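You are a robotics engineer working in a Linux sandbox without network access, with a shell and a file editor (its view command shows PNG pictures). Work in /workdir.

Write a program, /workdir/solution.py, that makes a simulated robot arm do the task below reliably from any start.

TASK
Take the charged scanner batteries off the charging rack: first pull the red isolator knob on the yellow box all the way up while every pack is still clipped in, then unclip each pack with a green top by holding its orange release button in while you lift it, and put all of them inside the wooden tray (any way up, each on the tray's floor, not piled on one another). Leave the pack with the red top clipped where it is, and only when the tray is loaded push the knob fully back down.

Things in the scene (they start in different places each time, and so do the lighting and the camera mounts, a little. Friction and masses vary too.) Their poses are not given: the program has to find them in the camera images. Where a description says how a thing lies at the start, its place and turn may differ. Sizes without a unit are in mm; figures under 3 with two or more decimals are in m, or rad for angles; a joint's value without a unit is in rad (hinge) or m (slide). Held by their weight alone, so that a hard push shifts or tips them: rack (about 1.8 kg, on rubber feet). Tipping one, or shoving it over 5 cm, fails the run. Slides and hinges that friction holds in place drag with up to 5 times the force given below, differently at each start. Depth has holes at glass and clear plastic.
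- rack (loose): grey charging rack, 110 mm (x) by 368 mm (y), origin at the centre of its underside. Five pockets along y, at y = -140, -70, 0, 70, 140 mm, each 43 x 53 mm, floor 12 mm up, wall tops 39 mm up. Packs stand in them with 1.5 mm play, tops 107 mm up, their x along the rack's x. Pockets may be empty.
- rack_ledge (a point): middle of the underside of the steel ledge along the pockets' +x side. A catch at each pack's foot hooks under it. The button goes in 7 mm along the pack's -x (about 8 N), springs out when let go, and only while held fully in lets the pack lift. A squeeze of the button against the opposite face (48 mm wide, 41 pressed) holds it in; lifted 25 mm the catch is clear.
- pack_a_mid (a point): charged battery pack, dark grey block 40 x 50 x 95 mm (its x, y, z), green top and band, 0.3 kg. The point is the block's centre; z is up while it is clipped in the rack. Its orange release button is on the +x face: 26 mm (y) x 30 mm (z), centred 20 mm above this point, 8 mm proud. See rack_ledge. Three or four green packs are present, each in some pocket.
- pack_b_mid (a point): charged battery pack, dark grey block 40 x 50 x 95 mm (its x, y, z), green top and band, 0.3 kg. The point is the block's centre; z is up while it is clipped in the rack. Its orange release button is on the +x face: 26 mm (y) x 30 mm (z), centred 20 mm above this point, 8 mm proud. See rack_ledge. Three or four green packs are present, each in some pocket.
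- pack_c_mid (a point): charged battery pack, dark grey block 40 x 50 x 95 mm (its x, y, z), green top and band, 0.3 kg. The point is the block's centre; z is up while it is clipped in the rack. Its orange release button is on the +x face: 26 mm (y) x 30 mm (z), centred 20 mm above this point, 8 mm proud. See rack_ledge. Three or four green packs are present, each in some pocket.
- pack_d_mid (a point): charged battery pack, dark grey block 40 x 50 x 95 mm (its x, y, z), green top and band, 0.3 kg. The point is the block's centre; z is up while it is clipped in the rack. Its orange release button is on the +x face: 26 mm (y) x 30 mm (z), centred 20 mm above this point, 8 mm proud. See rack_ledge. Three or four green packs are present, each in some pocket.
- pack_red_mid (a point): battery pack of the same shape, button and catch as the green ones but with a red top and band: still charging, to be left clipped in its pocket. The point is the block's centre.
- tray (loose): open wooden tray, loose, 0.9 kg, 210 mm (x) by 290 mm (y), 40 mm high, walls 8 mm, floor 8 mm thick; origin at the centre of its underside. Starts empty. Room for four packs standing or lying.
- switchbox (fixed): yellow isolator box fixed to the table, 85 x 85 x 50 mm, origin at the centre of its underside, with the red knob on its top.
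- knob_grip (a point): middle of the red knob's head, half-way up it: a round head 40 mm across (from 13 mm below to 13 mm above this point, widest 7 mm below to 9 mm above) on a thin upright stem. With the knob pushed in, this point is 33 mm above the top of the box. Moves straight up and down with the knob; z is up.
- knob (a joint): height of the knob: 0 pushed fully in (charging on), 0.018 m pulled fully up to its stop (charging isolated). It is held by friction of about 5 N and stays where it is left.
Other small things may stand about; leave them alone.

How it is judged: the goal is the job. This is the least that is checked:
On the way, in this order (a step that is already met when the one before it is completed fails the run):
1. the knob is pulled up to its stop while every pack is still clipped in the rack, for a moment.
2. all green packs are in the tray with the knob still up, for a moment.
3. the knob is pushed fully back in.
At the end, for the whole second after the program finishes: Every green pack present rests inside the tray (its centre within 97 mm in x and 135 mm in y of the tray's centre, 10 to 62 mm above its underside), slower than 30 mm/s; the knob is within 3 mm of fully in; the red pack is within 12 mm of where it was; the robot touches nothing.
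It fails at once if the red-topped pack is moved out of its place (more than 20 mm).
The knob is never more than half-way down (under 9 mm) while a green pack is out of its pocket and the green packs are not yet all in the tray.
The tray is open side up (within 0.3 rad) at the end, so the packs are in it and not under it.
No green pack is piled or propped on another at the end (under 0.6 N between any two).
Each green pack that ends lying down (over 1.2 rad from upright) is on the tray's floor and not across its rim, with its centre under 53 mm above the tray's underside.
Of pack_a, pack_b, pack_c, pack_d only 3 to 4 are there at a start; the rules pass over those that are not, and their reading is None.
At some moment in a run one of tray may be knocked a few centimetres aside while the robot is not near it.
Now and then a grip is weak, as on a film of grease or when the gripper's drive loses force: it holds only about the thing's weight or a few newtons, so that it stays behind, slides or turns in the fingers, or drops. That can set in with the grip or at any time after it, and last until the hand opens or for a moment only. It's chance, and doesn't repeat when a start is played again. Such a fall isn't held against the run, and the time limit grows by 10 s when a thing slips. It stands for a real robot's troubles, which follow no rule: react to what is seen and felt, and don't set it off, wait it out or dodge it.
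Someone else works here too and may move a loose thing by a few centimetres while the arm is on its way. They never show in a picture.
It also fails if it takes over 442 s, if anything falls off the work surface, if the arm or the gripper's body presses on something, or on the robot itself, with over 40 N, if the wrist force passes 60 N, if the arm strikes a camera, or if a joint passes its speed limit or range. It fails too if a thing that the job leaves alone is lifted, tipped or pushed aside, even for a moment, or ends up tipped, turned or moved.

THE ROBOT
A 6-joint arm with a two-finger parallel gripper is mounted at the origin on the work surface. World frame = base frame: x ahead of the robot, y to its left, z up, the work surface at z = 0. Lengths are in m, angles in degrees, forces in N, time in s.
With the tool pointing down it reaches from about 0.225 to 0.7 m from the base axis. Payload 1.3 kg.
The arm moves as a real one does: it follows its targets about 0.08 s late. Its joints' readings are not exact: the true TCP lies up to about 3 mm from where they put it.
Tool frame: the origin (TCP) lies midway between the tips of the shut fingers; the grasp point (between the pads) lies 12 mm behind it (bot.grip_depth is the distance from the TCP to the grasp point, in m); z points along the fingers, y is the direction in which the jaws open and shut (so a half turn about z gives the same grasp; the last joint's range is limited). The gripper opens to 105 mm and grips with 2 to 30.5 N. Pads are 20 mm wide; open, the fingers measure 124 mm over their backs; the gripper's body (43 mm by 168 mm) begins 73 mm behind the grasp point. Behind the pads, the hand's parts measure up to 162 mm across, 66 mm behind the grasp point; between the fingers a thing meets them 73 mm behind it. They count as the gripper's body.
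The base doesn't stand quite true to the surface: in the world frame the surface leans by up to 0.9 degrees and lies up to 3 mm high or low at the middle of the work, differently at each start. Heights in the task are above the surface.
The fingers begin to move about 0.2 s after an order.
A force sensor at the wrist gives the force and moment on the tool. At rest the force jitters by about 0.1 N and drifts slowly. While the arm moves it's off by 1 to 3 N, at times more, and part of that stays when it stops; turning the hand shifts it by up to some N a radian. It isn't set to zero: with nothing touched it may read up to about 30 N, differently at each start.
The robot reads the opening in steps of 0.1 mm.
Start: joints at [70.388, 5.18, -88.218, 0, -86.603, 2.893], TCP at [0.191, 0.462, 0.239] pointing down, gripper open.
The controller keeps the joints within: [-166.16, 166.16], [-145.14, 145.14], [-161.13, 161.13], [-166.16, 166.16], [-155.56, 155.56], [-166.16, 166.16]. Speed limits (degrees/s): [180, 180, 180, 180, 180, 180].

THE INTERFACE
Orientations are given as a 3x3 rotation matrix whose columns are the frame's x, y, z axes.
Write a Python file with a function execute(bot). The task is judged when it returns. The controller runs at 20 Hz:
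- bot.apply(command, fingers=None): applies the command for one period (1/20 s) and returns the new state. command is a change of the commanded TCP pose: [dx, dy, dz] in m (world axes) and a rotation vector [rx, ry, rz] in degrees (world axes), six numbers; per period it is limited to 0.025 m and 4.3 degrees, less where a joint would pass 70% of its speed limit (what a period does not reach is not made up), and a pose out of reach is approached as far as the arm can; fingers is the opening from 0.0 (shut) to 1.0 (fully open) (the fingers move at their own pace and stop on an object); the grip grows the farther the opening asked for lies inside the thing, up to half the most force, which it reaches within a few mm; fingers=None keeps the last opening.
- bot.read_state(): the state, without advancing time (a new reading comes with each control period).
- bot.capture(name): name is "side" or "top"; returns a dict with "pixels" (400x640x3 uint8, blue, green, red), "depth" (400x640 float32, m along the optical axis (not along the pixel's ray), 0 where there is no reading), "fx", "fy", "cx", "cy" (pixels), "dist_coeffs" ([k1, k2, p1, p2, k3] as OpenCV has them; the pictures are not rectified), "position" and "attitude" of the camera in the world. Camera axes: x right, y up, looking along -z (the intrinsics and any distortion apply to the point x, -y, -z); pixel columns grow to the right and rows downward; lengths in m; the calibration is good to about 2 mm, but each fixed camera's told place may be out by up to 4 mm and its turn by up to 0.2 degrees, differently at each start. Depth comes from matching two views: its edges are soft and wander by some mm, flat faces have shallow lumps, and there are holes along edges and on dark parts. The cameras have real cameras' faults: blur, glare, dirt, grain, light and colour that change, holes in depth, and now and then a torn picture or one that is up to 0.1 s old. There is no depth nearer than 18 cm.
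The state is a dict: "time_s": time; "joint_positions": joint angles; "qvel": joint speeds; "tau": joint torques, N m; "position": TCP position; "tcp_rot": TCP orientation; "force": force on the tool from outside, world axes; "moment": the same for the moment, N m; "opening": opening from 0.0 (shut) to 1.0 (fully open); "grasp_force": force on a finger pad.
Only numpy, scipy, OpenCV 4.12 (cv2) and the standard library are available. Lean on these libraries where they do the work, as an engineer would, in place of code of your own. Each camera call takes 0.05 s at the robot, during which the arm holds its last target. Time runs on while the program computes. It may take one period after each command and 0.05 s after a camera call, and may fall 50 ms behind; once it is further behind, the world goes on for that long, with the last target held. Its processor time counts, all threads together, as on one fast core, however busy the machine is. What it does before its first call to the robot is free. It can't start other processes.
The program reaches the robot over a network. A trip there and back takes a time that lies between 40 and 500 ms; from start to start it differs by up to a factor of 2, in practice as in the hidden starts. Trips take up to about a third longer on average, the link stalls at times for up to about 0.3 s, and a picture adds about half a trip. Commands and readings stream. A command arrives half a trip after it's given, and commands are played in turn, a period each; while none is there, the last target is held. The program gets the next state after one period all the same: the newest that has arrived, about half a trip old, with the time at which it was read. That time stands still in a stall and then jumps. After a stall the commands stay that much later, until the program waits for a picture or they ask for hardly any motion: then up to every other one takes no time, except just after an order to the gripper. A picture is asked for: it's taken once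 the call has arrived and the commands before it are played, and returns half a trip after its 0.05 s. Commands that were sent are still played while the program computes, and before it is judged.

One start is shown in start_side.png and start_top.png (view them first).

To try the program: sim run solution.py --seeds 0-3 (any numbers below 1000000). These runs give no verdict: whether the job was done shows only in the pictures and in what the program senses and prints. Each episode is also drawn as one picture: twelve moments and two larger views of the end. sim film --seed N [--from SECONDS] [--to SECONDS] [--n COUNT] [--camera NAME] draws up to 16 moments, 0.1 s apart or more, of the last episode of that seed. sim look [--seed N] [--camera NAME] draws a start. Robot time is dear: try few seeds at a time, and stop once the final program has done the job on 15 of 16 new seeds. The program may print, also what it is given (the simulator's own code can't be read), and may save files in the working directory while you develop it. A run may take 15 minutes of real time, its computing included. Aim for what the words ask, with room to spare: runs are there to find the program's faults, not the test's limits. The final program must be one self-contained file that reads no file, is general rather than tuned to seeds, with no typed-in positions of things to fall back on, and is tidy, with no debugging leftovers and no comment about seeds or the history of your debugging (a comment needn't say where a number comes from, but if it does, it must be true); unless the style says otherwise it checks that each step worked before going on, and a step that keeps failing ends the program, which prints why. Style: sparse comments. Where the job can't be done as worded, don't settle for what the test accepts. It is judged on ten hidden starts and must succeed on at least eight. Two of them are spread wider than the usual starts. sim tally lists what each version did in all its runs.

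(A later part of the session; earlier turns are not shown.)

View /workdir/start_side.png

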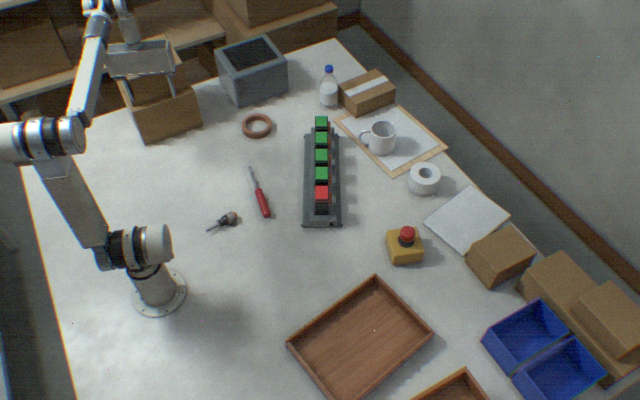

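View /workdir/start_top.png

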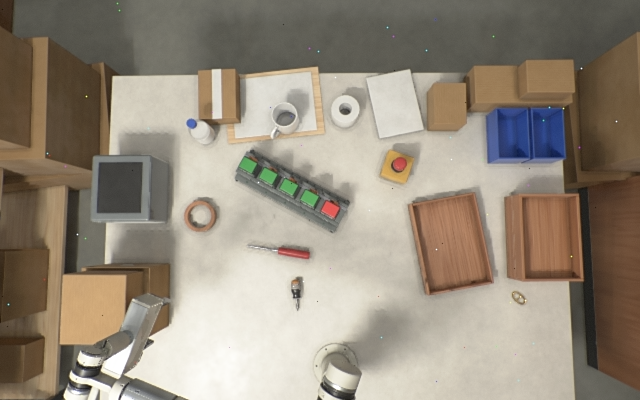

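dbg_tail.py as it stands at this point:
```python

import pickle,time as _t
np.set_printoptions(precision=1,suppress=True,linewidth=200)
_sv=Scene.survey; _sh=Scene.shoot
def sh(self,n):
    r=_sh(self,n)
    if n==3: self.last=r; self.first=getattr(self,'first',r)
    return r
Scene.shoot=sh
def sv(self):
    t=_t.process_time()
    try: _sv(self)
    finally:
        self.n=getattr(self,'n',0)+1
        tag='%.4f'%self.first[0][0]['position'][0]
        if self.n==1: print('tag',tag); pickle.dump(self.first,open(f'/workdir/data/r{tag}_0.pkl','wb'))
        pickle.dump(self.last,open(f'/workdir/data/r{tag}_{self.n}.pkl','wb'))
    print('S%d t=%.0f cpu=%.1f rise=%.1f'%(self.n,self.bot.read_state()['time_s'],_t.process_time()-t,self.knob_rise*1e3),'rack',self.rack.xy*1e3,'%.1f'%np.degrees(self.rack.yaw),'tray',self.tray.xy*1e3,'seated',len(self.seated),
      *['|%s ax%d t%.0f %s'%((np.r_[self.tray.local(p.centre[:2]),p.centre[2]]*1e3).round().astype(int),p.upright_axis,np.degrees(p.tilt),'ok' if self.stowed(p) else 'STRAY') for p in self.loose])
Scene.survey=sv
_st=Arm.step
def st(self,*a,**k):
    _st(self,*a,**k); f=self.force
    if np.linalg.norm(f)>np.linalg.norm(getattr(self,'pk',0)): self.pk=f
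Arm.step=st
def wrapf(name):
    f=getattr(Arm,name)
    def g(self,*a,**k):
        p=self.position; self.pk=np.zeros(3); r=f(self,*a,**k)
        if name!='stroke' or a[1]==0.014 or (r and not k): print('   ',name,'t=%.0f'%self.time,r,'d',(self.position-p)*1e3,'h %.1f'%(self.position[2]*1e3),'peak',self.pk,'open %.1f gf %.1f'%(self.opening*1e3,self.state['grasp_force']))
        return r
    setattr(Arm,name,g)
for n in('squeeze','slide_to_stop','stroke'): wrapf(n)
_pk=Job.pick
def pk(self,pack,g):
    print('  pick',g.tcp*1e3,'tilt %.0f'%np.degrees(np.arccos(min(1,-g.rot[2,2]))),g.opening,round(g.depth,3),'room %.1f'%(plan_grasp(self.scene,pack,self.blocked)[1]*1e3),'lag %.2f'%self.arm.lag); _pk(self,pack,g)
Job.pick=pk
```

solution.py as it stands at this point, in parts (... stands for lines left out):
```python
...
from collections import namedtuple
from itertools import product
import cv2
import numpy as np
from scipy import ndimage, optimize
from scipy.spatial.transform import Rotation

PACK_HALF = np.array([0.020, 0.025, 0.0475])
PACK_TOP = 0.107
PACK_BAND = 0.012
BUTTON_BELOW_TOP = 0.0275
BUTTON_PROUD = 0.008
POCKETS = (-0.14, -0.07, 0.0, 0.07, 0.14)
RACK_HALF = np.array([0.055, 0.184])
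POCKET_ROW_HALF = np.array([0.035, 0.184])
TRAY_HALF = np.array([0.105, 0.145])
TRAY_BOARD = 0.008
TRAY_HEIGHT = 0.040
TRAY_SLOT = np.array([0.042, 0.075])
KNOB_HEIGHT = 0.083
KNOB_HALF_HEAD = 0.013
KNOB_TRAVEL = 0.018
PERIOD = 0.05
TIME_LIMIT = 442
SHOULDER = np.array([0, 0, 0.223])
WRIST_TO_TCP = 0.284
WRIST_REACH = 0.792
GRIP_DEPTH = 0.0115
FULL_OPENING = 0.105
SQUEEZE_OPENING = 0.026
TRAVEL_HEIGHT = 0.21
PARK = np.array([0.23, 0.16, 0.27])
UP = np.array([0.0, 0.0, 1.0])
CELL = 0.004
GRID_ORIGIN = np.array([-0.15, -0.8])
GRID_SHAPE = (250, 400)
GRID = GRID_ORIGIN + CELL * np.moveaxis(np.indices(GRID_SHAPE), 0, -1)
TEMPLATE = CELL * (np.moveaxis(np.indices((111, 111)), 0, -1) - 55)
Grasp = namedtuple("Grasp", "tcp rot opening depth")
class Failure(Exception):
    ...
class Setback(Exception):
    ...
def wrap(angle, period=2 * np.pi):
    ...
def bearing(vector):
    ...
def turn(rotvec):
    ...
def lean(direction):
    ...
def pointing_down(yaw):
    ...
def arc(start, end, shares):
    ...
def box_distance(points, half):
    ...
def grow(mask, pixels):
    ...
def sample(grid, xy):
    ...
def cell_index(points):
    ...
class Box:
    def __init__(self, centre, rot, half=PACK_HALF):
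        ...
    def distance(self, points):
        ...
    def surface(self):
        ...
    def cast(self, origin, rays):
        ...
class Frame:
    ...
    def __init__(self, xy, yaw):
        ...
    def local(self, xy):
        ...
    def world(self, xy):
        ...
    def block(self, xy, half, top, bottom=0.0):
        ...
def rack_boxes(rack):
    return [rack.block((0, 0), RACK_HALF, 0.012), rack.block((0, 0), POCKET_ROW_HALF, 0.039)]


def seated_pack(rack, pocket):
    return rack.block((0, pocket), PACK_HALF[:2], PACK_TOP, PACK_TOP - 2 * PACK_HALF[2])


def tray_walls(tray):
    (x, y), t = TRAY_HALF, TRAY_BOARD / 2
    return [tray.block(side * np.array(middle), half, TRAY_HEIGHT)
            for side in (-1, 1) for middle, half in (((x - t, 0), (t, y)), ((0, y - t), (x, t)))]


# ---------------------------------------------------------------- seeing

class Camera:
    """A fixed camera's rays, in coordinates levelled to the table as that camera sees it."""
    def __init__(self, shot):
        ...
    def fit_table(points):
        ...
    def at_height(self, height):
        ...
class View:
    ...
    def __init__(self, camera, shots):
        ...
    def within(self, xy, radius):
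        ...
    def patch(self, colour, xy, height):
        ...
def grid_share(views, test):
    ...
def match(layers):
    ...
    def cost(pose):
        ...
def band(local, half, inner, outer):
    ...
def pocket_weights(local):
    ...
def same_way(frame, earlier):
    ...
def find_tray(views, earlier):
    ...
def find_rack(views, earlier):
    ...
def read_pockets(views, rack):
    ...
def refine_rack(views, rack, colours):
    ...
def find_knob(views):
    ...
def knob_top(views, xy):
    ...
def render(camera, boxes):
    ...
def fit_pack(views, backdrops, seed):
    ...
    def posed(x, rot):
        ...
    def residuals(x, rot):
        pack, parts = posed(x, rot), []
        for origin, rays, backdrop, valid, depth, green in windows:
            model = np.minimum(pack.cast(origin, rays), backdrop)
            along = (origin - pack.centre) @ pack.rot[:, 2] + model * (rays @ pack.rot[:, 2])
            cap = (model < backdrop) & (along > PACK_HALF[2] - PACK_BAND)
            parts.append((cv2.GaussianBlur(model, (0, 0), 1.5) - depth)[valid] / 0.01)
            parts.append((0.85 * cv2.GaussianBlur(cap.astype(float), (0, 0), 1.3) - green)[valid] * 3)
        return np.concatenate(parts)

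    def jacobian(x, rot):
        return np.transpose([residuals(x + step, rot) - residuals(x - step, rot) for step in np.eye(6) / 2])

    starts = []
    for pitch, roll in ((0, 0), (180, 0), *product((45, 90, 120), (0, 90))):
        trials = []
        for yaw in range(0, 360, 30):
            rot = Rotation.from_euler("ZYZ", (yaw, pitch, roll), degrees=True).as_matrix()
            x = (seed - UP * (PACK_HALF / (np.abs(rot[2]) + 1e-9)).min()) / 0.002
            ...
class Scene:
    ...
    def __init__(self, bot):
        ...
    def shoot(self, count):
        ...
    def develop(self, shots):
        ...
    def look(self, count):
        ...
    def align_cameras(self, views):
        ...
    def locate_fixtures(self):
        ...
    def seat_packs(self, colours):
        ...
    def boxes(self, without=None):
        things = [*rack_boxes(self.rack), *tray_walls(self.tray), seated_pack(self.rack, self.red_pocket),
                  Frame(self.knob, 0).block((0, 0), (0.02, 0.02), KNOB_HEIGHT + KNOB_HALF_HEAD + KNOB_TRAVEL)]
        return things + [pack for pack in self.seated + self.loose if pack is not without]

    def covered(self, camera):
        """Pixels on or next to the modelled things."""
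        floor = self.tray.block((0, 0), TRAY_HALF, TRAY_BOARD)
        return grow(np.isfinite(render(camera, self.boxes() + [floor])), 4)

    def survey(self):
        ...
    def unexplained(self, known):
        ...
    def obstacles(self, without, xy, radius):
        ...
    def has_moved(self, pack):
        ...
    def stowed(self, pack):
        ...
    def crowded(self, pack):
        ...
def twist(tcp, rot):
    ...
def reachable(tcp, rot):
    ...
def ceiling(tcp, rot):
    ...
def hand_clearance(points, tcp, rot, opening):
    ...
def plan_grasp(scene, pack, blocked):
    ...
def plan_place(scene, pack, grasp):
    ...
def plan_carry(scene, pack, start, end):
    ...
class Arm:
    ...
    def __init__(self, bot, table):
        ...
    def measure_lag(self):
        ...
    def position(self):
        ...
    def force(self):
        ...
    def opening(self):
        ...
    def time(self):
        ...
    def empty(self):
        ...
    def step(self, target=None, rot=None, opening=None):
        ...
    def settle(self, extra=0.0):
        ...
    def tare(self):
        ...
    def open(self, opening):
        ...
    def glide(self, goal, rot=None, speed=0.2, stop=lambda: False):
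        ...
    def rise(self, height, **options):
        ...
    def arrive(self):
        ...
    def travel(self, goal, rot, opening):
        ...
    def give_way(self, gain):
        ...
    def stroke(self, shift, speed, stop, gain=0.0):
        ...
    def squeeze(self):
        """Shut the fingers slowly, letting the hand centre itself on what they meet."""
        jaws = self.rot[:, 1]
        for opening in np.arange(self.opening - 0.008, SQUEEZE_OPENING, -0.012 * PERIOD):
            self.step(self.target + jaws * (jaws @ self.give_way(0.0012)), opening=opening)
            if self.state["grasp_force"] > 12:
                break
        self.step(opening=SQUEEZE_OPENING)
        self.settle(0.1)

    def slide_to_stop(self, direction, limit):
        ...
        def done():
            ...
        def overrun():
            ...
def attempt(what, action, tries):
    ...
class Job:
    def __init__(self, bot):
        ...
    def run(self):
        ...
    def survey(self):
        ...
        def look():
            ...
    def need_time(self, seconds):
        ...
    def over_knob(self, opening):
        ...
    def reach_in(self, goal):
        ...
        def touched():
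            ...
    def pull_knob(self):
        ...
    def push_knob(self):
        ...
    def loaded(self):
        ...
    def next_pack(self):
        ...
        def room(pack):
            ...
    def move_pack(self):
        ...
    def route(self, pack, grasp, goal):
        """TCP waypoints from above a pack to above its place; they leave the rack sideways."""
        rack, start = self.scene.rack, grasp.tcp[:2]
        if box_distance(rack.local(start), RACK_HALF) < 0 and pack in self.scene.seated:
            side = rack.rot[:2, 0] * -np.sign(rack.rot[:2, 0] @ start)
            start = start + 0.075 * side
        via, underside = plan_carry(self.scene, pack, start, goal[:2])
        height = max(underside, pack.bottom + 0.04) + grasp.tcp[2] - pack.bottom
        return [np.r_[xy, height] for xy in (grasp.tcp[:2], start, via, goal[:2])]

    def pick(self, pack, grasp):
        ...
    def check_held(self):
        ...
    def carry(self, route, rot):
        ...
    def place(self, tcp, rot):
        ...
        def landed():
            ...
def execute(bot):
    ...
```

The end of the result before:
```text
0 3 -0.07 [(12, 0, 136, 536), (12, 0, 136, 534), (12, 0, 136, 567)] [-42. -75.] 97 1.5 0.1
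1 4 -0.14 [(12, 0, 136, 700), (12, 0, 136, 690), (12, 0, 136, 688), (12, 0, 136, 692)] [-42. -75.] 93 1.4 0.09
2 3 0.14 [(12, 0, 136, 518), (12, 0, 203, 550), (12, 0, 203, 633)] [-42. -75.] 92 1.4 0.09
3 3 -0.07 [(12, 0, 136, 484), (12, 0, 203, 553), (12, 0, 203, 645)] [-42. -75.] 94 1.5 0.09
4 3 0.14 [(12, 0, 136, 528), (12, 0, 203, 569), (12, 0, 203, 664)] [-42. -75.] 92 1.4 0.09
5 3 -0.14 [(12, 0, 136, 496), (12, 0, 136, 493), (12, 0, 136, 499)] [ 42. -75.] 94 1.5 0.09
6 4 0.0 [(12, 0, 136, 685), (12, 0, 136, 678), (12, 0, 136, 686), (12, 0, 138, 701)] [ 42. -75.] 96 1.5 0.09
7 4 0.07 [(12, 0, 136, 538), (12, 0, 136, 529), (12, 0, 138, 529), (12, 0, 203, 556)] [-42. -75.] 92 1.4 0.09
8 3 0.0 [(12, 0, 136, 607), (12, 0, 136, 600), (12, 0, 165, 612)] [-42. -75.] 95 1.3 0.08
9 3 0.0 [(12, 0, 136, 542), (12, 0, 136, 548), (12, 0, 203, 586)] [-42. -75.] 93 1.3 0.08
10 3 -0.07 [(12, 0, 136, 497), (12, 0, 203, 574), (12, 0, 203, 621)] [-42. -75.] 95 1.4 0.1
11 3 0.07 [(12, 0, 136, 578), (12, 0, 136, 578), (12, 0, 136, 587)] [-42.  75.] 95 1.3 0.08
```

```bash
cd /workdir; sed -i 's/start + 0.075 \* side/start + 0.09 * side/' solution.py; cat solution.py dbg_tail.py > dbg.py; time sim run dbg.py --seeds 0-2
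```

```text
seed 0: stopped at 64.25 s: the program stopped with an error, or used up its computing time (64.25 s, 3.61 s of it while the program computed)
  peaks (forces smoothed over 0.04 s; joint_speed as a share of its limit): {'wrist_N': 30.34, 'joint_speed': 0.37}; upsets: ['tray knocked at 58.3 s']
  printed:
    Traceback (most recent call last):
      File "/workdir/dbg.py", line 984, in execute
        Job(bot).run()
        ~~~~~~~~~~~~^^
      File "/workdir/dbg.py", line 802, in run
        attempt("move a pack", self.move_pack, 6)
        ~~~~~~~^^^^^^^^^^^^^^^^^^^^^^^^^^^^^^^^^^
      File "/workdir/dbg.py", line 785, in attempt
        return action()
      File "/workdir/dbg.py", line 901, in move_pack
        self.survey()
        ~~~~~~~~~~~^^
      File "/workdir/dbg.py", line 819, in survey
        attempt("survey the table", look, 4)
        ~~~~~~~^^^^^^^^^^^^^^^^^^^^^^^^^^^^^
      File "/workdir/dbg.py", line 785, in attempt
        return action()
      File "/workdir/dbg.py", line 817, in look
        self.scene.survey()
        ~~~~~~~~~~~~~~~~~^^
      File "/workdir/dbg.py", line 999, in sv
        try: _sv(self)
             ~~~^^^^^^
      File "/workdir/dbg.py", line 475, in survey
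        pack = fit_pack(self.views, known, self.unexplained(known[0]))
      File "/workdir/dbg.py", line 396, in fit_pack
        trials.append((np.hypot(1, residuals(x, rot)).sum(), x, rot))
                                   ~~~~~~~~~^^^^^^^^
      File "/workdir/dbg.py", line 378, in residuals
        pack, parts = posed(x, rot), []
                      ~~~~~^^^^^^^^
      File "/workdir/dbg.py", line 375, in posed
        return Box(x[:3] * 0.002, turn(x[3:] * 0.06) @ rot)
                                  ~~~~^^^^^^^^^^^^^^
      File "/workdir/dbg.py", line 69, in turn
        return Rotation.from_rotvec(rotvec).as_matrix()
               ~~~~~~~~~~~~~~~~~~~~^^^^^^^^
      File "scipy/spatial/transform/_rotation.pyx", line 1280, in scipy.spatial.transform._rotation.Rotation.from_rotvec
    ValueError: Expected `rot_vec` to have shape (3,) or (N, 3), got (0,)
        squeeze t=18 None d [ 0.1  0.6 -0. ] h 69.5 peak [0.7 2.5 0.4] open 39.6 gf 15.3
        slide_to_stop t=22 True d [ 0.  -0.  17.2] h 86.7 peak [ -2.8  -0.1 -19.7] open 39.6 gf 15.2
    tag 0.4151
    S1 t=31 cpu=1.4 rise=17.2 rack [460.8 269.3] 23.7 tray [ 473.5 -140.2] seated 3
      pick [517.2 141.2  68. ] tilt 0 0.08 0.039 room 12.0 lag 0.53
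        squeeze t=44 None d [0.9 0.3 0.1] h 68.4 peak [-1.  -0.7  3.9] open 40.3 gf 15.3
        stroke t=46 False d [-0.2  0.4 29.7] h 98.1 peak [-0.1  0.8 -3.6] open 40.3 gf 15.2
        stroke t=56 True d [  0.6  -0.3 -15.3] h 65.1 peak [-0.8  0.4  5.3] open 40.3 gf 15.3
seed 1: stopped at 61.34 s: the program stopped with an error, or used up its computing time (61.34 s, 4.21 s of it while the program computed)
  peaks (forces smoothed over 0.04 s; joint_speed as a share of its limit): {'wrist_N': 29.77, 'joint_speed': 0.31}; upsets: ['tray knocked at 42.6 s']
  printed:
    Traceback (most recent call last):
      File "/workdir/dbg.py", line 984, in execute
        Job(bot).run()
        ~~~~~~~~~~~~^^
      File "/workdir/dbg.py", line 802, in run
        attempt("move a pack", self.move_pack, 6)
        ~~~~~~~^^^^^^^^^^^^^^^^^^^^^^^^^^^^^^^^^^
      File "/workdir/dbg.py", line 785, in attempt
        return action()
      File "/workdir/dbg.py", line 901, in move_pack
        self.survey()
        ~~~~~~~~~~~^^
      File "/workdir/dbg.py", line 819, in survey
        attempt("survey the table", look, 4)
        ~~~~~~~^^^^^^^^^^^^^^^^^^^^^^^^^^^^^
      File "/workdir/dbg.py", line 785, in attempt
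        return action()
      File "/workdir/dbg.py", line 817, in look
        self.scene.survey()
        ~~~~~~~~~~~~~~~~~^^
      File "/workdir/dbg.py", line 999, in sv
        try: _sv(self)
             ~~~^^^^^^
      File "/workdir/dbg.py", line 475, in survey
        pack = fit_pack(self.views, known, self.unexplained(known[0]))
      File "/workdir/dbg.py", line 396, in fit_pack
        trials.append((np.hypot(1, residuals(x, rot)).sum(), x, rot))
                                   ~~~~~~~~~^^^^^^^^
      File "/workdir/dbg.py", line 378, in residuals
        pack, parts = posed(x, rot), []
                      ~~~~~^^^^^^^^
      File "/workdir/dbg.py", line 375, in posed
        return Box(x[:3] * 0.002, turn(x[3:] * 0.06) @ rot)
                                  ~~~~^^^^^^^^^^^^^^
      File "/workdir/dbg.py", line 69, in turn
        return Rotation.from_rotvec(rotvec).as_matrix()
               ~~~~~~~~~~~~~~~~~~~~^^^^^^^^
      File "scipy/spatial/transform/_rotation.pyx", line 1280, in scipy.spatial.transform._rotation.Rotation.from_rotvec
    ValueError: Expected `rot_vec` to have shape (3,) or (N, 3), got (0,)
        squeeze t=17 None d [0.2 0.5 0. ] h 70.6 peak [ 1.1  3.5 -0. ] open 39.4 gf 15.2
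        slide_to_stop t=21 True d [ 0.3  0.1 17. ] h 87.6 peak [ -2.6   0.5 -20.1] open 39.4 gf 15.2
    tag 0.4144
    S1 t=30 cpu=1.6 rise=16.8 rack [633.5 274.7] 28.7 tray [ 466.7 -209.5] seated 4
      pick [667.1 213.3  68. ] tilt 0 0.08 0.039 room 12.0 lag 0.40
        squeeze t=41 None d [2.3 0.9 0.4] h 69.5 peak [-2.5 -0.2  7.2] open 40.3 gf 15.3
        stroke t=44 False d [ 1.2  1.2 31.1] h 100.6 peak [-2.1 -0.5  7.3] open 40.3 gf 15.2
        stroke t=54 True d [  0.6  -0.4 -12.9] h 66.6 peak [-0.9  1.4  5.4] open 40.3 gf 15.3
seed 2: stopped at 63.04 s: the program stopped with an error, or used up its computing time (63.04 s, 3.98 s of it while the program computed)
  peaks (forces smoothed over 0.04 s; joint_speed as a share of its limit): {'wrist_N': 30.52, 'joint_speed': 0.42}; upsets: ['tray was moved 19 mm at 46.7 s', 'tray knocked at 56.6 s']
  printed:
    Traceback (most recent call last):
      File "/workdir/dbg.py", line 984, in execute
        Job(bot).run()
        ~~~~~~~~~~~~^^
      File "/workdir/dbg.py", line 802, in run
        attempt("move a pack", self.move_pack, 6)
        ~~~~~~~^^^^^^^^^^^^^^^^^^^^^^^^^^^^^^^^^^
      File "/workdir/dbg.py", line 785, in attempt
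        return action()
      File "/workdir/dbg.py", line 901, in move_pack
        self.survey()
        ~~~~~~~~~~~^^
      File "/workdir/dbg.py", line 819, in survey
        attempt("survey the table", look, 4)
        ~~~~~~~^^^^^^^^^^^^^^^^^^^^^^^^^^^^^
      File "/workdir/dbg.py", line 785, in attempt
        return action()
      File "/workdir/dbg.py", line 817, in look
        self.scene.survey()
        ~~~~~~~~~~~~~~~~~^^
      File "/workdir/dbg.py", line 999, in sv
        try: _sv(self)
             ~~~^^^^^^
      File "/workdir/dbg.py", line 475, in survey
        pack = fit_pack(self.views, known, self.unexplained(known[0]))
      File "/workdir/dbg.py", line 396, in fit_pack
        trials.append((np.hypot(1, residuals(x, rot)).sum(), x, rot))
                                   ~~~~~~~~~^^^^^^^^
      File "/workdir/dbg.py", line 378, in residuals
        pack, parts = posed(x, rot), []
                      ~~~~~^^^^^^^^
      File "/workdir/dbg.py", line 375, in posed
        return Box(x[:3] * 0.002, turn(x[3:] * 0.06) @ rot)
                                  ~~~~^^^^^^^^^^^^^^
      File "/workdir/dbg.py", line 69, in turn
        return Rotation.from_rotvec(rotvec).as_matrix()
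               ~~~~~~~~~~~~~~~~~~~~^^^^^^^^
      File "scipy/spatial/transform/_rotation.pyx", line 1280, in scipy.spatial.transform._rotation.Rotation.from_rotvec
    ValueError: Expected `rot_vec` to have shape (3,) or (N, 3), got (0,)
        squeeze t=17 None d [-0.   1.1 -0. ] h 70.5 peak [0.4 6.4 0.6] open 39.4 gf 15.3
        slide_to_stop t=21 True d [-0.1  0.1 16.9] h 87.4 peak [  0.1  -3.3 -23.4] open 39.4 gf 15.2
    tag 0.4051
    S1 t=29 cpu=1.4 rise=17.8 rack [524.2 268.2] -9.4 tray [ 535.2 -255.1] seated 3
      pick [501.4 130.1  68. ] tilt 0 0.08 0.039 room 12.0 lag 0.50
        squeeze t=41 None d [-2.2  0.3  0.1] h 69.2 peak [-12.2   1.7  12.9] open 40.5 gf 15.3
        stroke t=43 False d [-1.4  0.6 29.1] h 98.4 peak [-8.9  2.1 11. ] open 40.2 gf 15.2
        stroke t=54 True d [  0.6  -0.3 -16.2] h 64.2 peak [-0.9  0.6  4.7] open 40.2 gf 15.3
seed 0 drawn, picture: /workdir/pics/film_18_0.png
seed 1 drawn, picture: /workdir/pics/film_18_1.png
seed 2 drawn, picture: /workdir/pics/film_18_2.png
3 run

real	1m17.358s
user	0m0.023s
sys	0m0.013s
```

```bash
cd /workdir; python3 - <<'E'
s=open('solution.py').read()
s=s.replace("x = (seed - UP * (PACK_HALF / (np.abs(rot[2]) + 1e-9)).min()) / 0.002","centre = seed - UP * (PACK_HALF / (np.abs(rot[2]) + 1e-9)).min()\n            x = np.r_[centre / 0.002, 0, 0, 0]")
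s=s.replace('''        jaws = self.rot[:, 1]
        for opening in np.arange(self.opening - 0.008, SQUEEZE_OPENING, -0.012 * PERIOD):
            self.step(self.target + jaws * (jaws @ self.give_way(0.0012)), opening=opening)
            if self.state["grasp_force"] > 12:
                break
''','''        jaws, opening, until = self.rot[:, 1], self.opening - 0.008, self.time + 8
        while opening > SQUEEZE_OPENING and self.time < until:
            if abs(jaws @ self.force) < 3:
                if self.state["grasp_force"] > 12:
                    break
                opening -= (0.006 if self.state["grasp_force"] > 0.2 else 0.012) * PERIOD
            self.step(self.target + jaws * (jaws @ self.give_way(0.001)), opening=opening)
''')
open('solution.py','w').write(s)
E
cat > rp.py <<'E'
from solution import *
import pickle,time,sys,os
np.set_printoptions(precision=1,suppress=True,linewidth=200)
cv2.setNumThreads(1)
class B:
    n=0
    def capture(s,c): s.n+=1; return s.d[c=='side'][(s.n-1)//2%3]
def draw(sc,b):
    o=[]
    for p in sc.loose:
      pair=[]
      for c,sh in zip(sc.cameras,b.d):
        m=np.isfinite(p.cast(c.origin,c.rays)); 
        y,x=np.clip(np.mean(np.nonzero(m),1) if m.any() else (0,0),30,(370,610)).astype(int); w=(slice(y-30,y+30),slice(x-30,x+30))
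        im=cv2.resize(sh[1]['pixels'][w],None,fx=4,fy=4,interpolation=cv2.INTER_CUBIC); im=cv2.convertScaleAbs(im,alpha=120/im.mean())
        m=np.isfinite(p.cast(c.origin,cv2.resize(c.rays[w],None,fx=4,fy=4)))
        cv2.drawContours(im,cv2.findContours(m.astype('u1'),0,1)[0],-1,(0,255,255),1); pair.append(im)
      o.append(np.vstack(pair))
    return o
ims=[]
for a in sys.argv[1:]:
    tag,ns=a.split(':'); b=B(); b.d=pickle.load(open(f'data/r{tag}_0.pkl','rb')); sc=Scene(b)
    for n in ns.split(','):
        b.d=pickle.load(open(f'data/r{tag}_{n}.pkl','rb')); t=time.time()
        try: sc.survey()
        except Setback as e: print(e)
        print(tag,n,round(time.time()-t,1),[(np.r_[sc.tray.local(p.centre[:2]),p.centre[2]]*1e3,int(p.upright_axis),round(np.degrees(p.tilt)),round(np.degrees(wrap(bearing(p.rot[:,0 if p.upright_axis==2 else 2])-sc.tray.yaw,np.pi))),bool(sc.stowed(p))) for p in sc.loose]); ims+=draw(sc,b)
while len(ims)%8 and len(ims)>8: ims.append(ims[0]*0)
cv2.imwrite('m.png',np.vstack([np.hstack(ims[i:i+8]) for i in range(0,len(ims),8)]))
E
python3 rp.py 0.4151:2 0.4144:2 0.4051:2
```

View /workdir/m.png

```text
0.4151 2 1.7 [(array([-45.1, -68. ,  51.3]), 2, 4, -6, True)]
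0.4144 2 1.8 [(array([-49.4, -75. ,  58.9]), 2, 5, 8, True)]
0.4051 2 2.1 [(array([-39.4, -68.5,  51.5]), 2, 3, -77, True)]
```

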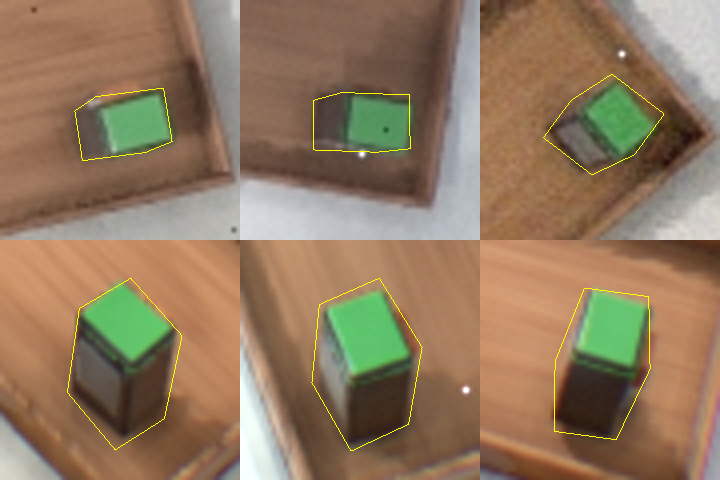

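```bash
cd /workdir; python3 - <<'E'
s=open('solution.py').read()
s=s.replace('''            along = (origin - pack.centre) @ pack.rot[:, 2] + model * (rays @ pack.rot[:, 2])
            cap = (model < backdrop) & (along > PACK_HALF[2] - PACK_BAND)
''','''            local = (origin - pack.centre + rays * model[..., None]) @ pack.rot
            cap = ((local[..., 2] > PACK_HALF[2] - 1e-4) & (np.abs(local[..., :2]) < PACK_CAP_HALF).all(-1)
                   | (local[..., 2] > PACK_BAND[0]) & (local[..., 2] < PACK_BAND[1])) & (model < backdrop)
''').replace("PACK_BAND = 0.012","PACK_CAP_HALF = np.array([0.018, 0.023])\nPACK_BAND = (0.037, 0.042)").replace("green)[valid] * 3","green)[valid] * 6")
s=s.replace('''[*rack_boxes(self.rack), *tray_walls(self.tray),''','''[*rack_boxes(self.rack), *tray_boxes(self.tray),''')
s=s.replace('''def tray_walls(tray):
    (x, y), t = TRAY_HALF, TRAY_BOARD / 2
    return [tray.block(side * np.array(middle), half, TRAY_HEIGHT)
            for side in (-1, 1) for middle, half in (((x - t, 0), (t, y)), ((0, y - t), (x, t)))]
''','''def tray_boxes(tray):
    (x, y), t = TRAY_HALF, TRAY_BOARD / 2
    walls = [tray.block(side * np.array(middle), half, TRAY_HEIGHT)
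             for side in (-1, 1) for middle, half in (((x - t, 0), (t, y)), ((0, y - t), (x, t)))]
    return walls + [tray.block((0, 0), TRAY_HALF, TRAY_BOARD)]
''').replace('''        floor = self.tray.block((0, 0), TRAY_HALF, TRAY_BOARD)
        return grow(np.isfinite(render(camera, self.boxes() + [floor])), 4)''','''        return grow(np.isfinite(render(camera, self.boxes())), 4)''')
open('solution.py','w').write(s)
E
python3 rp.py 0.4151:2 0.4144:2 0.4051:2; cat solution.py dbg_tail.py > dbg.py; time sim run dbg.py --seeds 2-5
```

```text
0.4151 2 1.7 [(array([-43.2, -67.7,  52.1]), 2, 1, -1, True)]
0.4144 2 2.0 [(array([-49.2, -74.5,  58.3]), 2, 2, 4, True)]
0.4051 2 2.2 [(array([-38.9, -68.6,  49.6]), 2, 1, -80, True)]
seed 2: ran (161.98 s, 13.28 s of it while the program computed)
  peaks (forces smoothed over 0.04 s; joint_speed as a share of its limit): {'wrist_N': 30.15, 'joint_speed': 0.42}; upsets: ['tray was moved 19 mm at 48.5 s', 'tray knocked at 58.3 s']
  printed:
        squeeze t=17 None d [-0.   1.3 -0. ] h 70.5 peak [0.2 6.3 0.6] open 39.4 gf 15.3
        slide_to_stop t=21 True d [-0.  -0.3 16.8] h 87.4 peak [ -2.9   2.9 -22.5] open 39.4 gf 15.2
    tag 0.4051
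    S1 t=30 cpu=1.4 rise=17.7 rack [524.1 268.3] -9.4 tray [ 535.4 -254.9] seated 3
      pick [501.2 130.2  68. ] tilt 0 0.08 0.039 room 12.0 lag 0.49
        squeeze t=42 None d [-4.9  0.4  0.1] h 69.2 peak [-11.4   1.7  12.9] open 40.3 gf 15.2
        stroke t=45 False d [ 4.2  0.6 32. ] h 101.2 peak [ 7.   0.  -4.3] open 40.2 gf 15.2
        stroke t=56 True d [  0.7  -0.2 -15.9] h 64.5 peak [-0.3  0.7  5.6] open 40.2 gf 15.2
    S2 t=66 cpu=1.6 rise=17.6 rack [522.9 267.8] -9.6 tray [ 575.3 -279.9] seated 2 |[-39 -67  51] ax2 t3 ok
      pick [511.2 198.8  68. ] tilt 0 0.08 0.039 room 12.0 lag 0.49
        squeeze t=79 None d [-4.6  0.7  0.1] h 69.2 peak [-11.1   0.8  12.4] open 40.3 gf 15.2
        stroke t=81 False d [ 2.8 -0.3 31.3] h 100.5 peak [ 6.2 -0.9 -4.4] open 40.2 gf 15.2
        stroke t=92 True d [  0.6  -0.3 -16.5] h 63.9 peak [-0.9  0.6  4.8] open 40.2 gf 15.3
    S3 t=103 cpu=2.4 rise=17.2 rack [522.4 267.8] -9.9 tray [ 575.2 -279.7] seated 1 |[-40 -68  51] ax2 t2 ok |[ 43 -74  55] ax2 t3 ok
      pick [534.4 336.8  68. ] tilt 0 0.08 0.039 room 12.0 lag 0.49
        squeeze t=116 None d [-5.   0.8  0.1] h 69.2 peak [-10.1  -1.1  10.4] open 40.3 gf 15.2
        stroke t=119 False d [ 1.   0.  29.5] h 98.7 peak [ 5.2 -0.1 -4.2] open 40.2 gf 15.2
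        stroke t=130 True d [  0.5  -0.3 -15.2] h 65.3 peak [-1.   0.4  5. ] open 40.2 gf 15.3
    S4 t=140 cpu=2.8 rise=17.4 rack [523.  266.9] -9.7 tray [ 575. -280.] seated 0 |[-40 -66  52] ax2 t1 ok |[ 46 -72  51] ax2 t3 ok |[-39  80  47] ax2 t6 ok
        slide_to_stop t=152 True d [  0.1   0.2 -39. ] h 86.7 peak [-6.9  1.4 19.2] open 0.5 gf 9.5
    S5 t=161 cpu=2.9 rise=0.1 rack [523.2 266.7] -9.7 tray [ 574.3 -279.8] seated 0 |[-40 -69  53] ax2 t1 ok |[-39  80  49] ax2 t7 ok |[ 45 -76  53] ax2 t3 ok
    Done: the green packs are in the tray and the knob is back in.
seed 3: ran (157.36 s, 13.45 s of it while the program computed)
  peaks (forces smoothed over 0.04 s; joint_speed as a share of its limit): {'wrist_N': 31.46, 'joint_speed': 0.43}; upsets: ['tray was moved 25 mm at 11.2 s', 'tray knocked at 41.7 s']
  printed:
        squeeze t=19 None d [0.8 4.1 0.1] h 70.6 peak [0.9 6.  0.6] open 39.5 gf 15.2
        slide_to_stop t=24 True d [-0.3  0.1 17.7] h 88.3 peak [ -2.   -1.9 -21.6] open 39.5 gf 15.2
    tag 0.4040
    S1 t=32 cpu=1.4 rise=16.8 rack [515.4 200. ] -14.5 tray [ 375.6 -165.6] seated 3
      pick [480.3  64.5  68. ] tilt 0 0.08 0.039 room 12.0 lag 0.49
        squeeze t=44 None d [ 0.1 -0.2  0.1] h 69.2 peak [-1.8 -0.1  3.7] open 40.3 gf 15.2
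        stroke t=47 False d [-0.3  0.3 30.8] h 100.0 peak [ 1.1 -0.5 -3.9] open 40.3 gf 15.2
        stroke t=57 True d [  0.4  -0.3 -16.4] h 64.4 peak [-1.4  1.1  6. ] open 40.3 gf 15.2
    S2 t=66 cpu=1.8 rise=16.1 rack [515.3 200. ] -14.5 tray [ 331.1 -170.1] seated 2 |[-40 -77  53] ax2 t5 ok
      pick [515.3 200.   68. ] tilt 0 0.08 0.039 room 12.0 lag 0.49
        squeeze t=78 None d [ 0.1 -0.1  0.2] h 69.2 peak [-1.6 -0.2  3.5] open 40.3 gf 15.2
        stroke t=81 False d [-0.2  0.3 30.9] h 100.1 peak [-1.6  0.1  3.2] open 40.3 gf 15.2
        stroke t=91 True d [  0.2  -0.1 -17.9] h 65.1 peak [-0.9 -0.2  4.9] open 40.3 gf 15.2
    S3 t=100 cpu=2.0 rise=16.4 rack [515.7 199.3] -14.4 tray [ 331.6 -170.1] seated 1 |[-42  74  55] ax2 t4 ok |[-40 -71  55] ax2 t4 ok
      pick [550.7 334.9  68. ] tilt 0 0.08 0.039 room 12.0 lag 0.49
        squeeze t=112 None d [-0.1  0.5  0.1] h 69.2 peak [-1.5  0.5  2.9] open 40.3 gf 15.2
        stroke t=115 False d [-0.4  0.2 29.2] h 98.4 peak [ 0.1  3.2 -4.6] open 40.3 gf 15.2
        stroke t=126 True d [  0.5  -0.3 -17.1] h 64.1 peak [-1.9  0.5  6.1] open 40.3 gf 15.2
    S4 t=136 cpu=2.5 rise=15.5 rack [515.3 198.8] -14.2 tray [ 331.4 -170.7] seated 0 |[-40  75  55] ax2 t5 ok |[-40 -71  55] ax2 t5 ok |[ 46 -75  54] ax2 t5 ok
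        slide_to_stop t=147 True d [  0.3   0.  -32.8] h 91.0 peak [-7.2  1.7 18.5] open 0.5 gf 9.4
    S5 t=156 cpu=2.7 rise=0.3 rack [515.2 198.4] -14.3 tray [ 331.4 -170.5] seated 0 |[ 37 -74  54] ax2 t12 STRAY |[-38 -75  52] ax2 t4 ok |[-40  77  55] ax2 t2 ok
    Stopped: a pack no longer rests on the tray's floor.
seed 4: ran (161.53 s, 14.03 s of it while the program computed)
  peaks (forces smoothed over 0.04 s; joint_speed as a share of its limit): {'wrist_N': 29.23, 'joint_speed': 0.45}
  printed:
        squeeze t=17 None d [ 0.3  1.7 -0. ] h 70.6 peak [1.1 4.4 0.1] open 39.4 gf 15.3
        slide_to_stop t=21 True d [ 0.1  0.1 17.7] h 88.2 peak [ -0.4  -2.  -19.9] open 39.4 gf 15.3
    tag 0.4121
    S1 t=29 cpu=1.4 rise=18.4 rack [572.8 222.6] -22.1 tray [ 472.3 -354.6] seated 3
      pick [520.   92.9  68. ] tilt 0 0.08 0.039 room 12.0 lag 0.42
        squeeze t=43 None d [ 3.  -0.9 -0. ] h 69.2 peak [-4.   0.9  9.6] open 40.6 gf 15.2
        stroke t=46 False d [-1.1  0.6 31.3] h 100.5 peak [ 4.6 -1.2 -5.7] open 40.5 gf 15.2
        stroke t=57 True d [  1.   -0.8 -14.3] h 65.1 peak [-1.6  1.4  9.2] open 40.5 gf 15.3
    S2 t=67 cpu=1.9 rise=16.2 rack [572.6 222.8] -22.2 tray [ 472.4 -354.3] seated 2 |[-46 -70  55] ax2 t2 ok
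      pick [546.2 158.   68. ] tilt 0 0.08 0.039 room 12.0 lag 0.42
        squeeze t=80 None d [ 2.3 -0.8  0.2] h 69.3 peak [-2.5  0.7  7.3] open 40.6 gf 15.2
        stroke t=82 False d [-0.5  0.1 28.9] h 98.1 peak [-2.5  0.8  7.2] open 40.5 gf 15.2
        stroke t=93 True d [  0.5  -0.5 -13.5] h 65.9 peak [-1.   1.1  5.2] open 40.6 gf 15.2
    S3 t=103 cpu=2.5 rise=17.9 rack [572.3 223.1] -22.3 tray [ 471.9 -354. ] seated 1 |[-39  80  54] ax2 t3 ok |[-45 -71  55] ax2 t1 ok
      pick [598.9 287.8  68. ] tilt 0 0.08 0.039 room 12.0 lag 0.42
        squeeze t=117 None d [ 2.2 -0.5  0.1] h 69.2 peak [-8.3  2.3  7.7] open 40.6 gf 15.2
        stroke t=120 False d [-1.  2. 31.] h 100.2 peak [ 6.3 -0.4 -5.3] open 40.5 gf 15.2
        stroke t=131 True d [  0.7  -0.4 -13. ] h 66.3 peak [-0.7  0.5  4.7] open 40.5 gf 15.2
    S4 t=142 cpu=2.7 rise=16.8 rack [573.1 223.1] -22.0 tray [ 472.5 -354.5] seated 0 |[-38  81  53] ax2 t3 ok |[ 46 -73  51] ax2 t2 ok |[-45 -70  54] ax2 t1 ok
        slide_to_stop t=151 True d [ -0.2  -0.  -25. ] h 100.4 peak [-7.4  0.6 17. ] open 0.5 gf 8.6
    S5 t=160 cpu=2.8 rise=0.1 rack [573.4 222.8] -22.0 tray [ 471.9 -354.3] seated 0 |[-39  80  55] ax2 t3 ok |[ 46 -74  51] ax2 t1 ok |[-45 -70  55] ax2 t2 ok
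    Done: the green packs are in the tray and the knob is back in.
seed 5: ran (164.23 s, 13.33 s of it while the program computed)
  peaks (forces smoothed over 0.04 s; joint_speed as a share of its limit): {'wrist_N': 30.97, 'joint_speed': 0.5}; upsets: ['tray knocked at 24.4 s']
  printed:
        squeeze t=18 None d [ 0.1  0.7 -0. ] h 70.5 peak [0.3 3.8 0.8] open 39.4 gf 15.3
        slide_to_stop t=22 True d [-0.  -0.2 17.6] h 88.1 peak [ -1.4  -1.5 -20.9] open 39.4 gf 15.3
    tag 0.4099
    S1 t=32 cpu=1.4 rise=16.3 rack [467.1 157. ] 17.0 tray [ 441.1 -264.8] seated 3
      pick [487.6  90.1  68. ] tilt 0 0.08 0.039 room 12.0 lag 0.52
        squeeze t=45 None d [1.8 0.4 0. ] h 68.6 peak [-2.3 -0.7  7.3] open 40.5 gf 15.3
        stroke t=48 False d [ 0.1  0.3 30.4] h 99.0 peak [-2.3 -0.9  7.2] open 40.3 gf 15.2
        stroke t=58 True d [  0.6  -0.5 -17.4] h 64.4 peak [-1.1  1.1  6.2] open 40.3 gf 15.2
    S2 t=69 cpu=1.7 rise=15.8 rack [467.3 157. ] 17.1 tray [ 440.9 -264.5] seated 2 |[ 37 -76  53] ax2 t3 ok
      pick [467.3 157.   68. ] tilt 0 0.08 0.039 room 12.0 lag 0.52
        squeeze t=83 None d [0.4 0.2 0.1] h 68.5 peak [-4.5 -0.6 10.3] open 40.5 gf 15.3
        stroke t=86 False d [ 4.5  1.6 31. ] h 99.5 peak [ 8.5  2.6 -5. ] open 40.3 gf 15.2
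        stroke t=96 True d [  0.4  -0.3 -16.6] h 64.7 peak [-0.9  1.1  5.5] open 40.3 gf 15.2
    S3 t=107 cpu=2.4 rise=17.2 rack [467.5 157.1] 17.0 tray [ 441.2 -263.9] seated 1 |[ 37 -76  54] ax2 t2 ok |[-46 -79  54] ax2 t2 ok
      pick [447. 224.  68.] tilt 0 0.08 0.039 room 12.0 lag 0.52
        squeeze t=120 None d [2.  0.7 0.1] h 68.5 peak [-3.  -1.2  7.1] open 40.5 gf 15.3
        stroke t=122 False d [-0.  -0.2 30.7] h 99.2 peak [-2.7 -1.1  7. ] open 40.3 gf 15.2
        stroke t=132 True d [  0.5  -0.1 -16.1] h 64.3 peak [-0.7  0.   4.9] open 40.3 gf 15.2
    S4 t=143 cpu=2.8 rise=16.5 rack [468.  157.5] 16.8 tray [ 440.8 -264.5] seated 0 |[38 76 51] ax2 t5 ok |[ 36 -75  53] ax2 t2 ok |[-45 -78  55] ax2 t1 ok
        slide_to_stop t=153 True d [ -0.   -0.2 -31.3] h 92.9 peak [-7.   2.8 19.8] open 0.5 gf 9.8
    S5 t=163 cpu=2.7 rise=-1.2 rack [468.1 157.4] 16.8 tray [ 441.4 -264.2] seated 0 |[38 76 53] ax2 t4 ok |[ 36 -76  52] ax2 t2 ok |[-46 -78  55] ax2 t1 ok
    Done: the green packs are in the tray and the knob is back in.
seed 2 drawn, picture: /workdir/pics/film_22_2.png
seed 3 drawn, picture: /workdir/pics/film_22_3.png
seed 4 drawn, picture: /workdir/pics/film_22_4.png
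seed 5 drawn, picture: /workdir/pics/film_22_5.png
4 run

real	3m10.093s
user	0m0.025s
sys	0m0.006s
```

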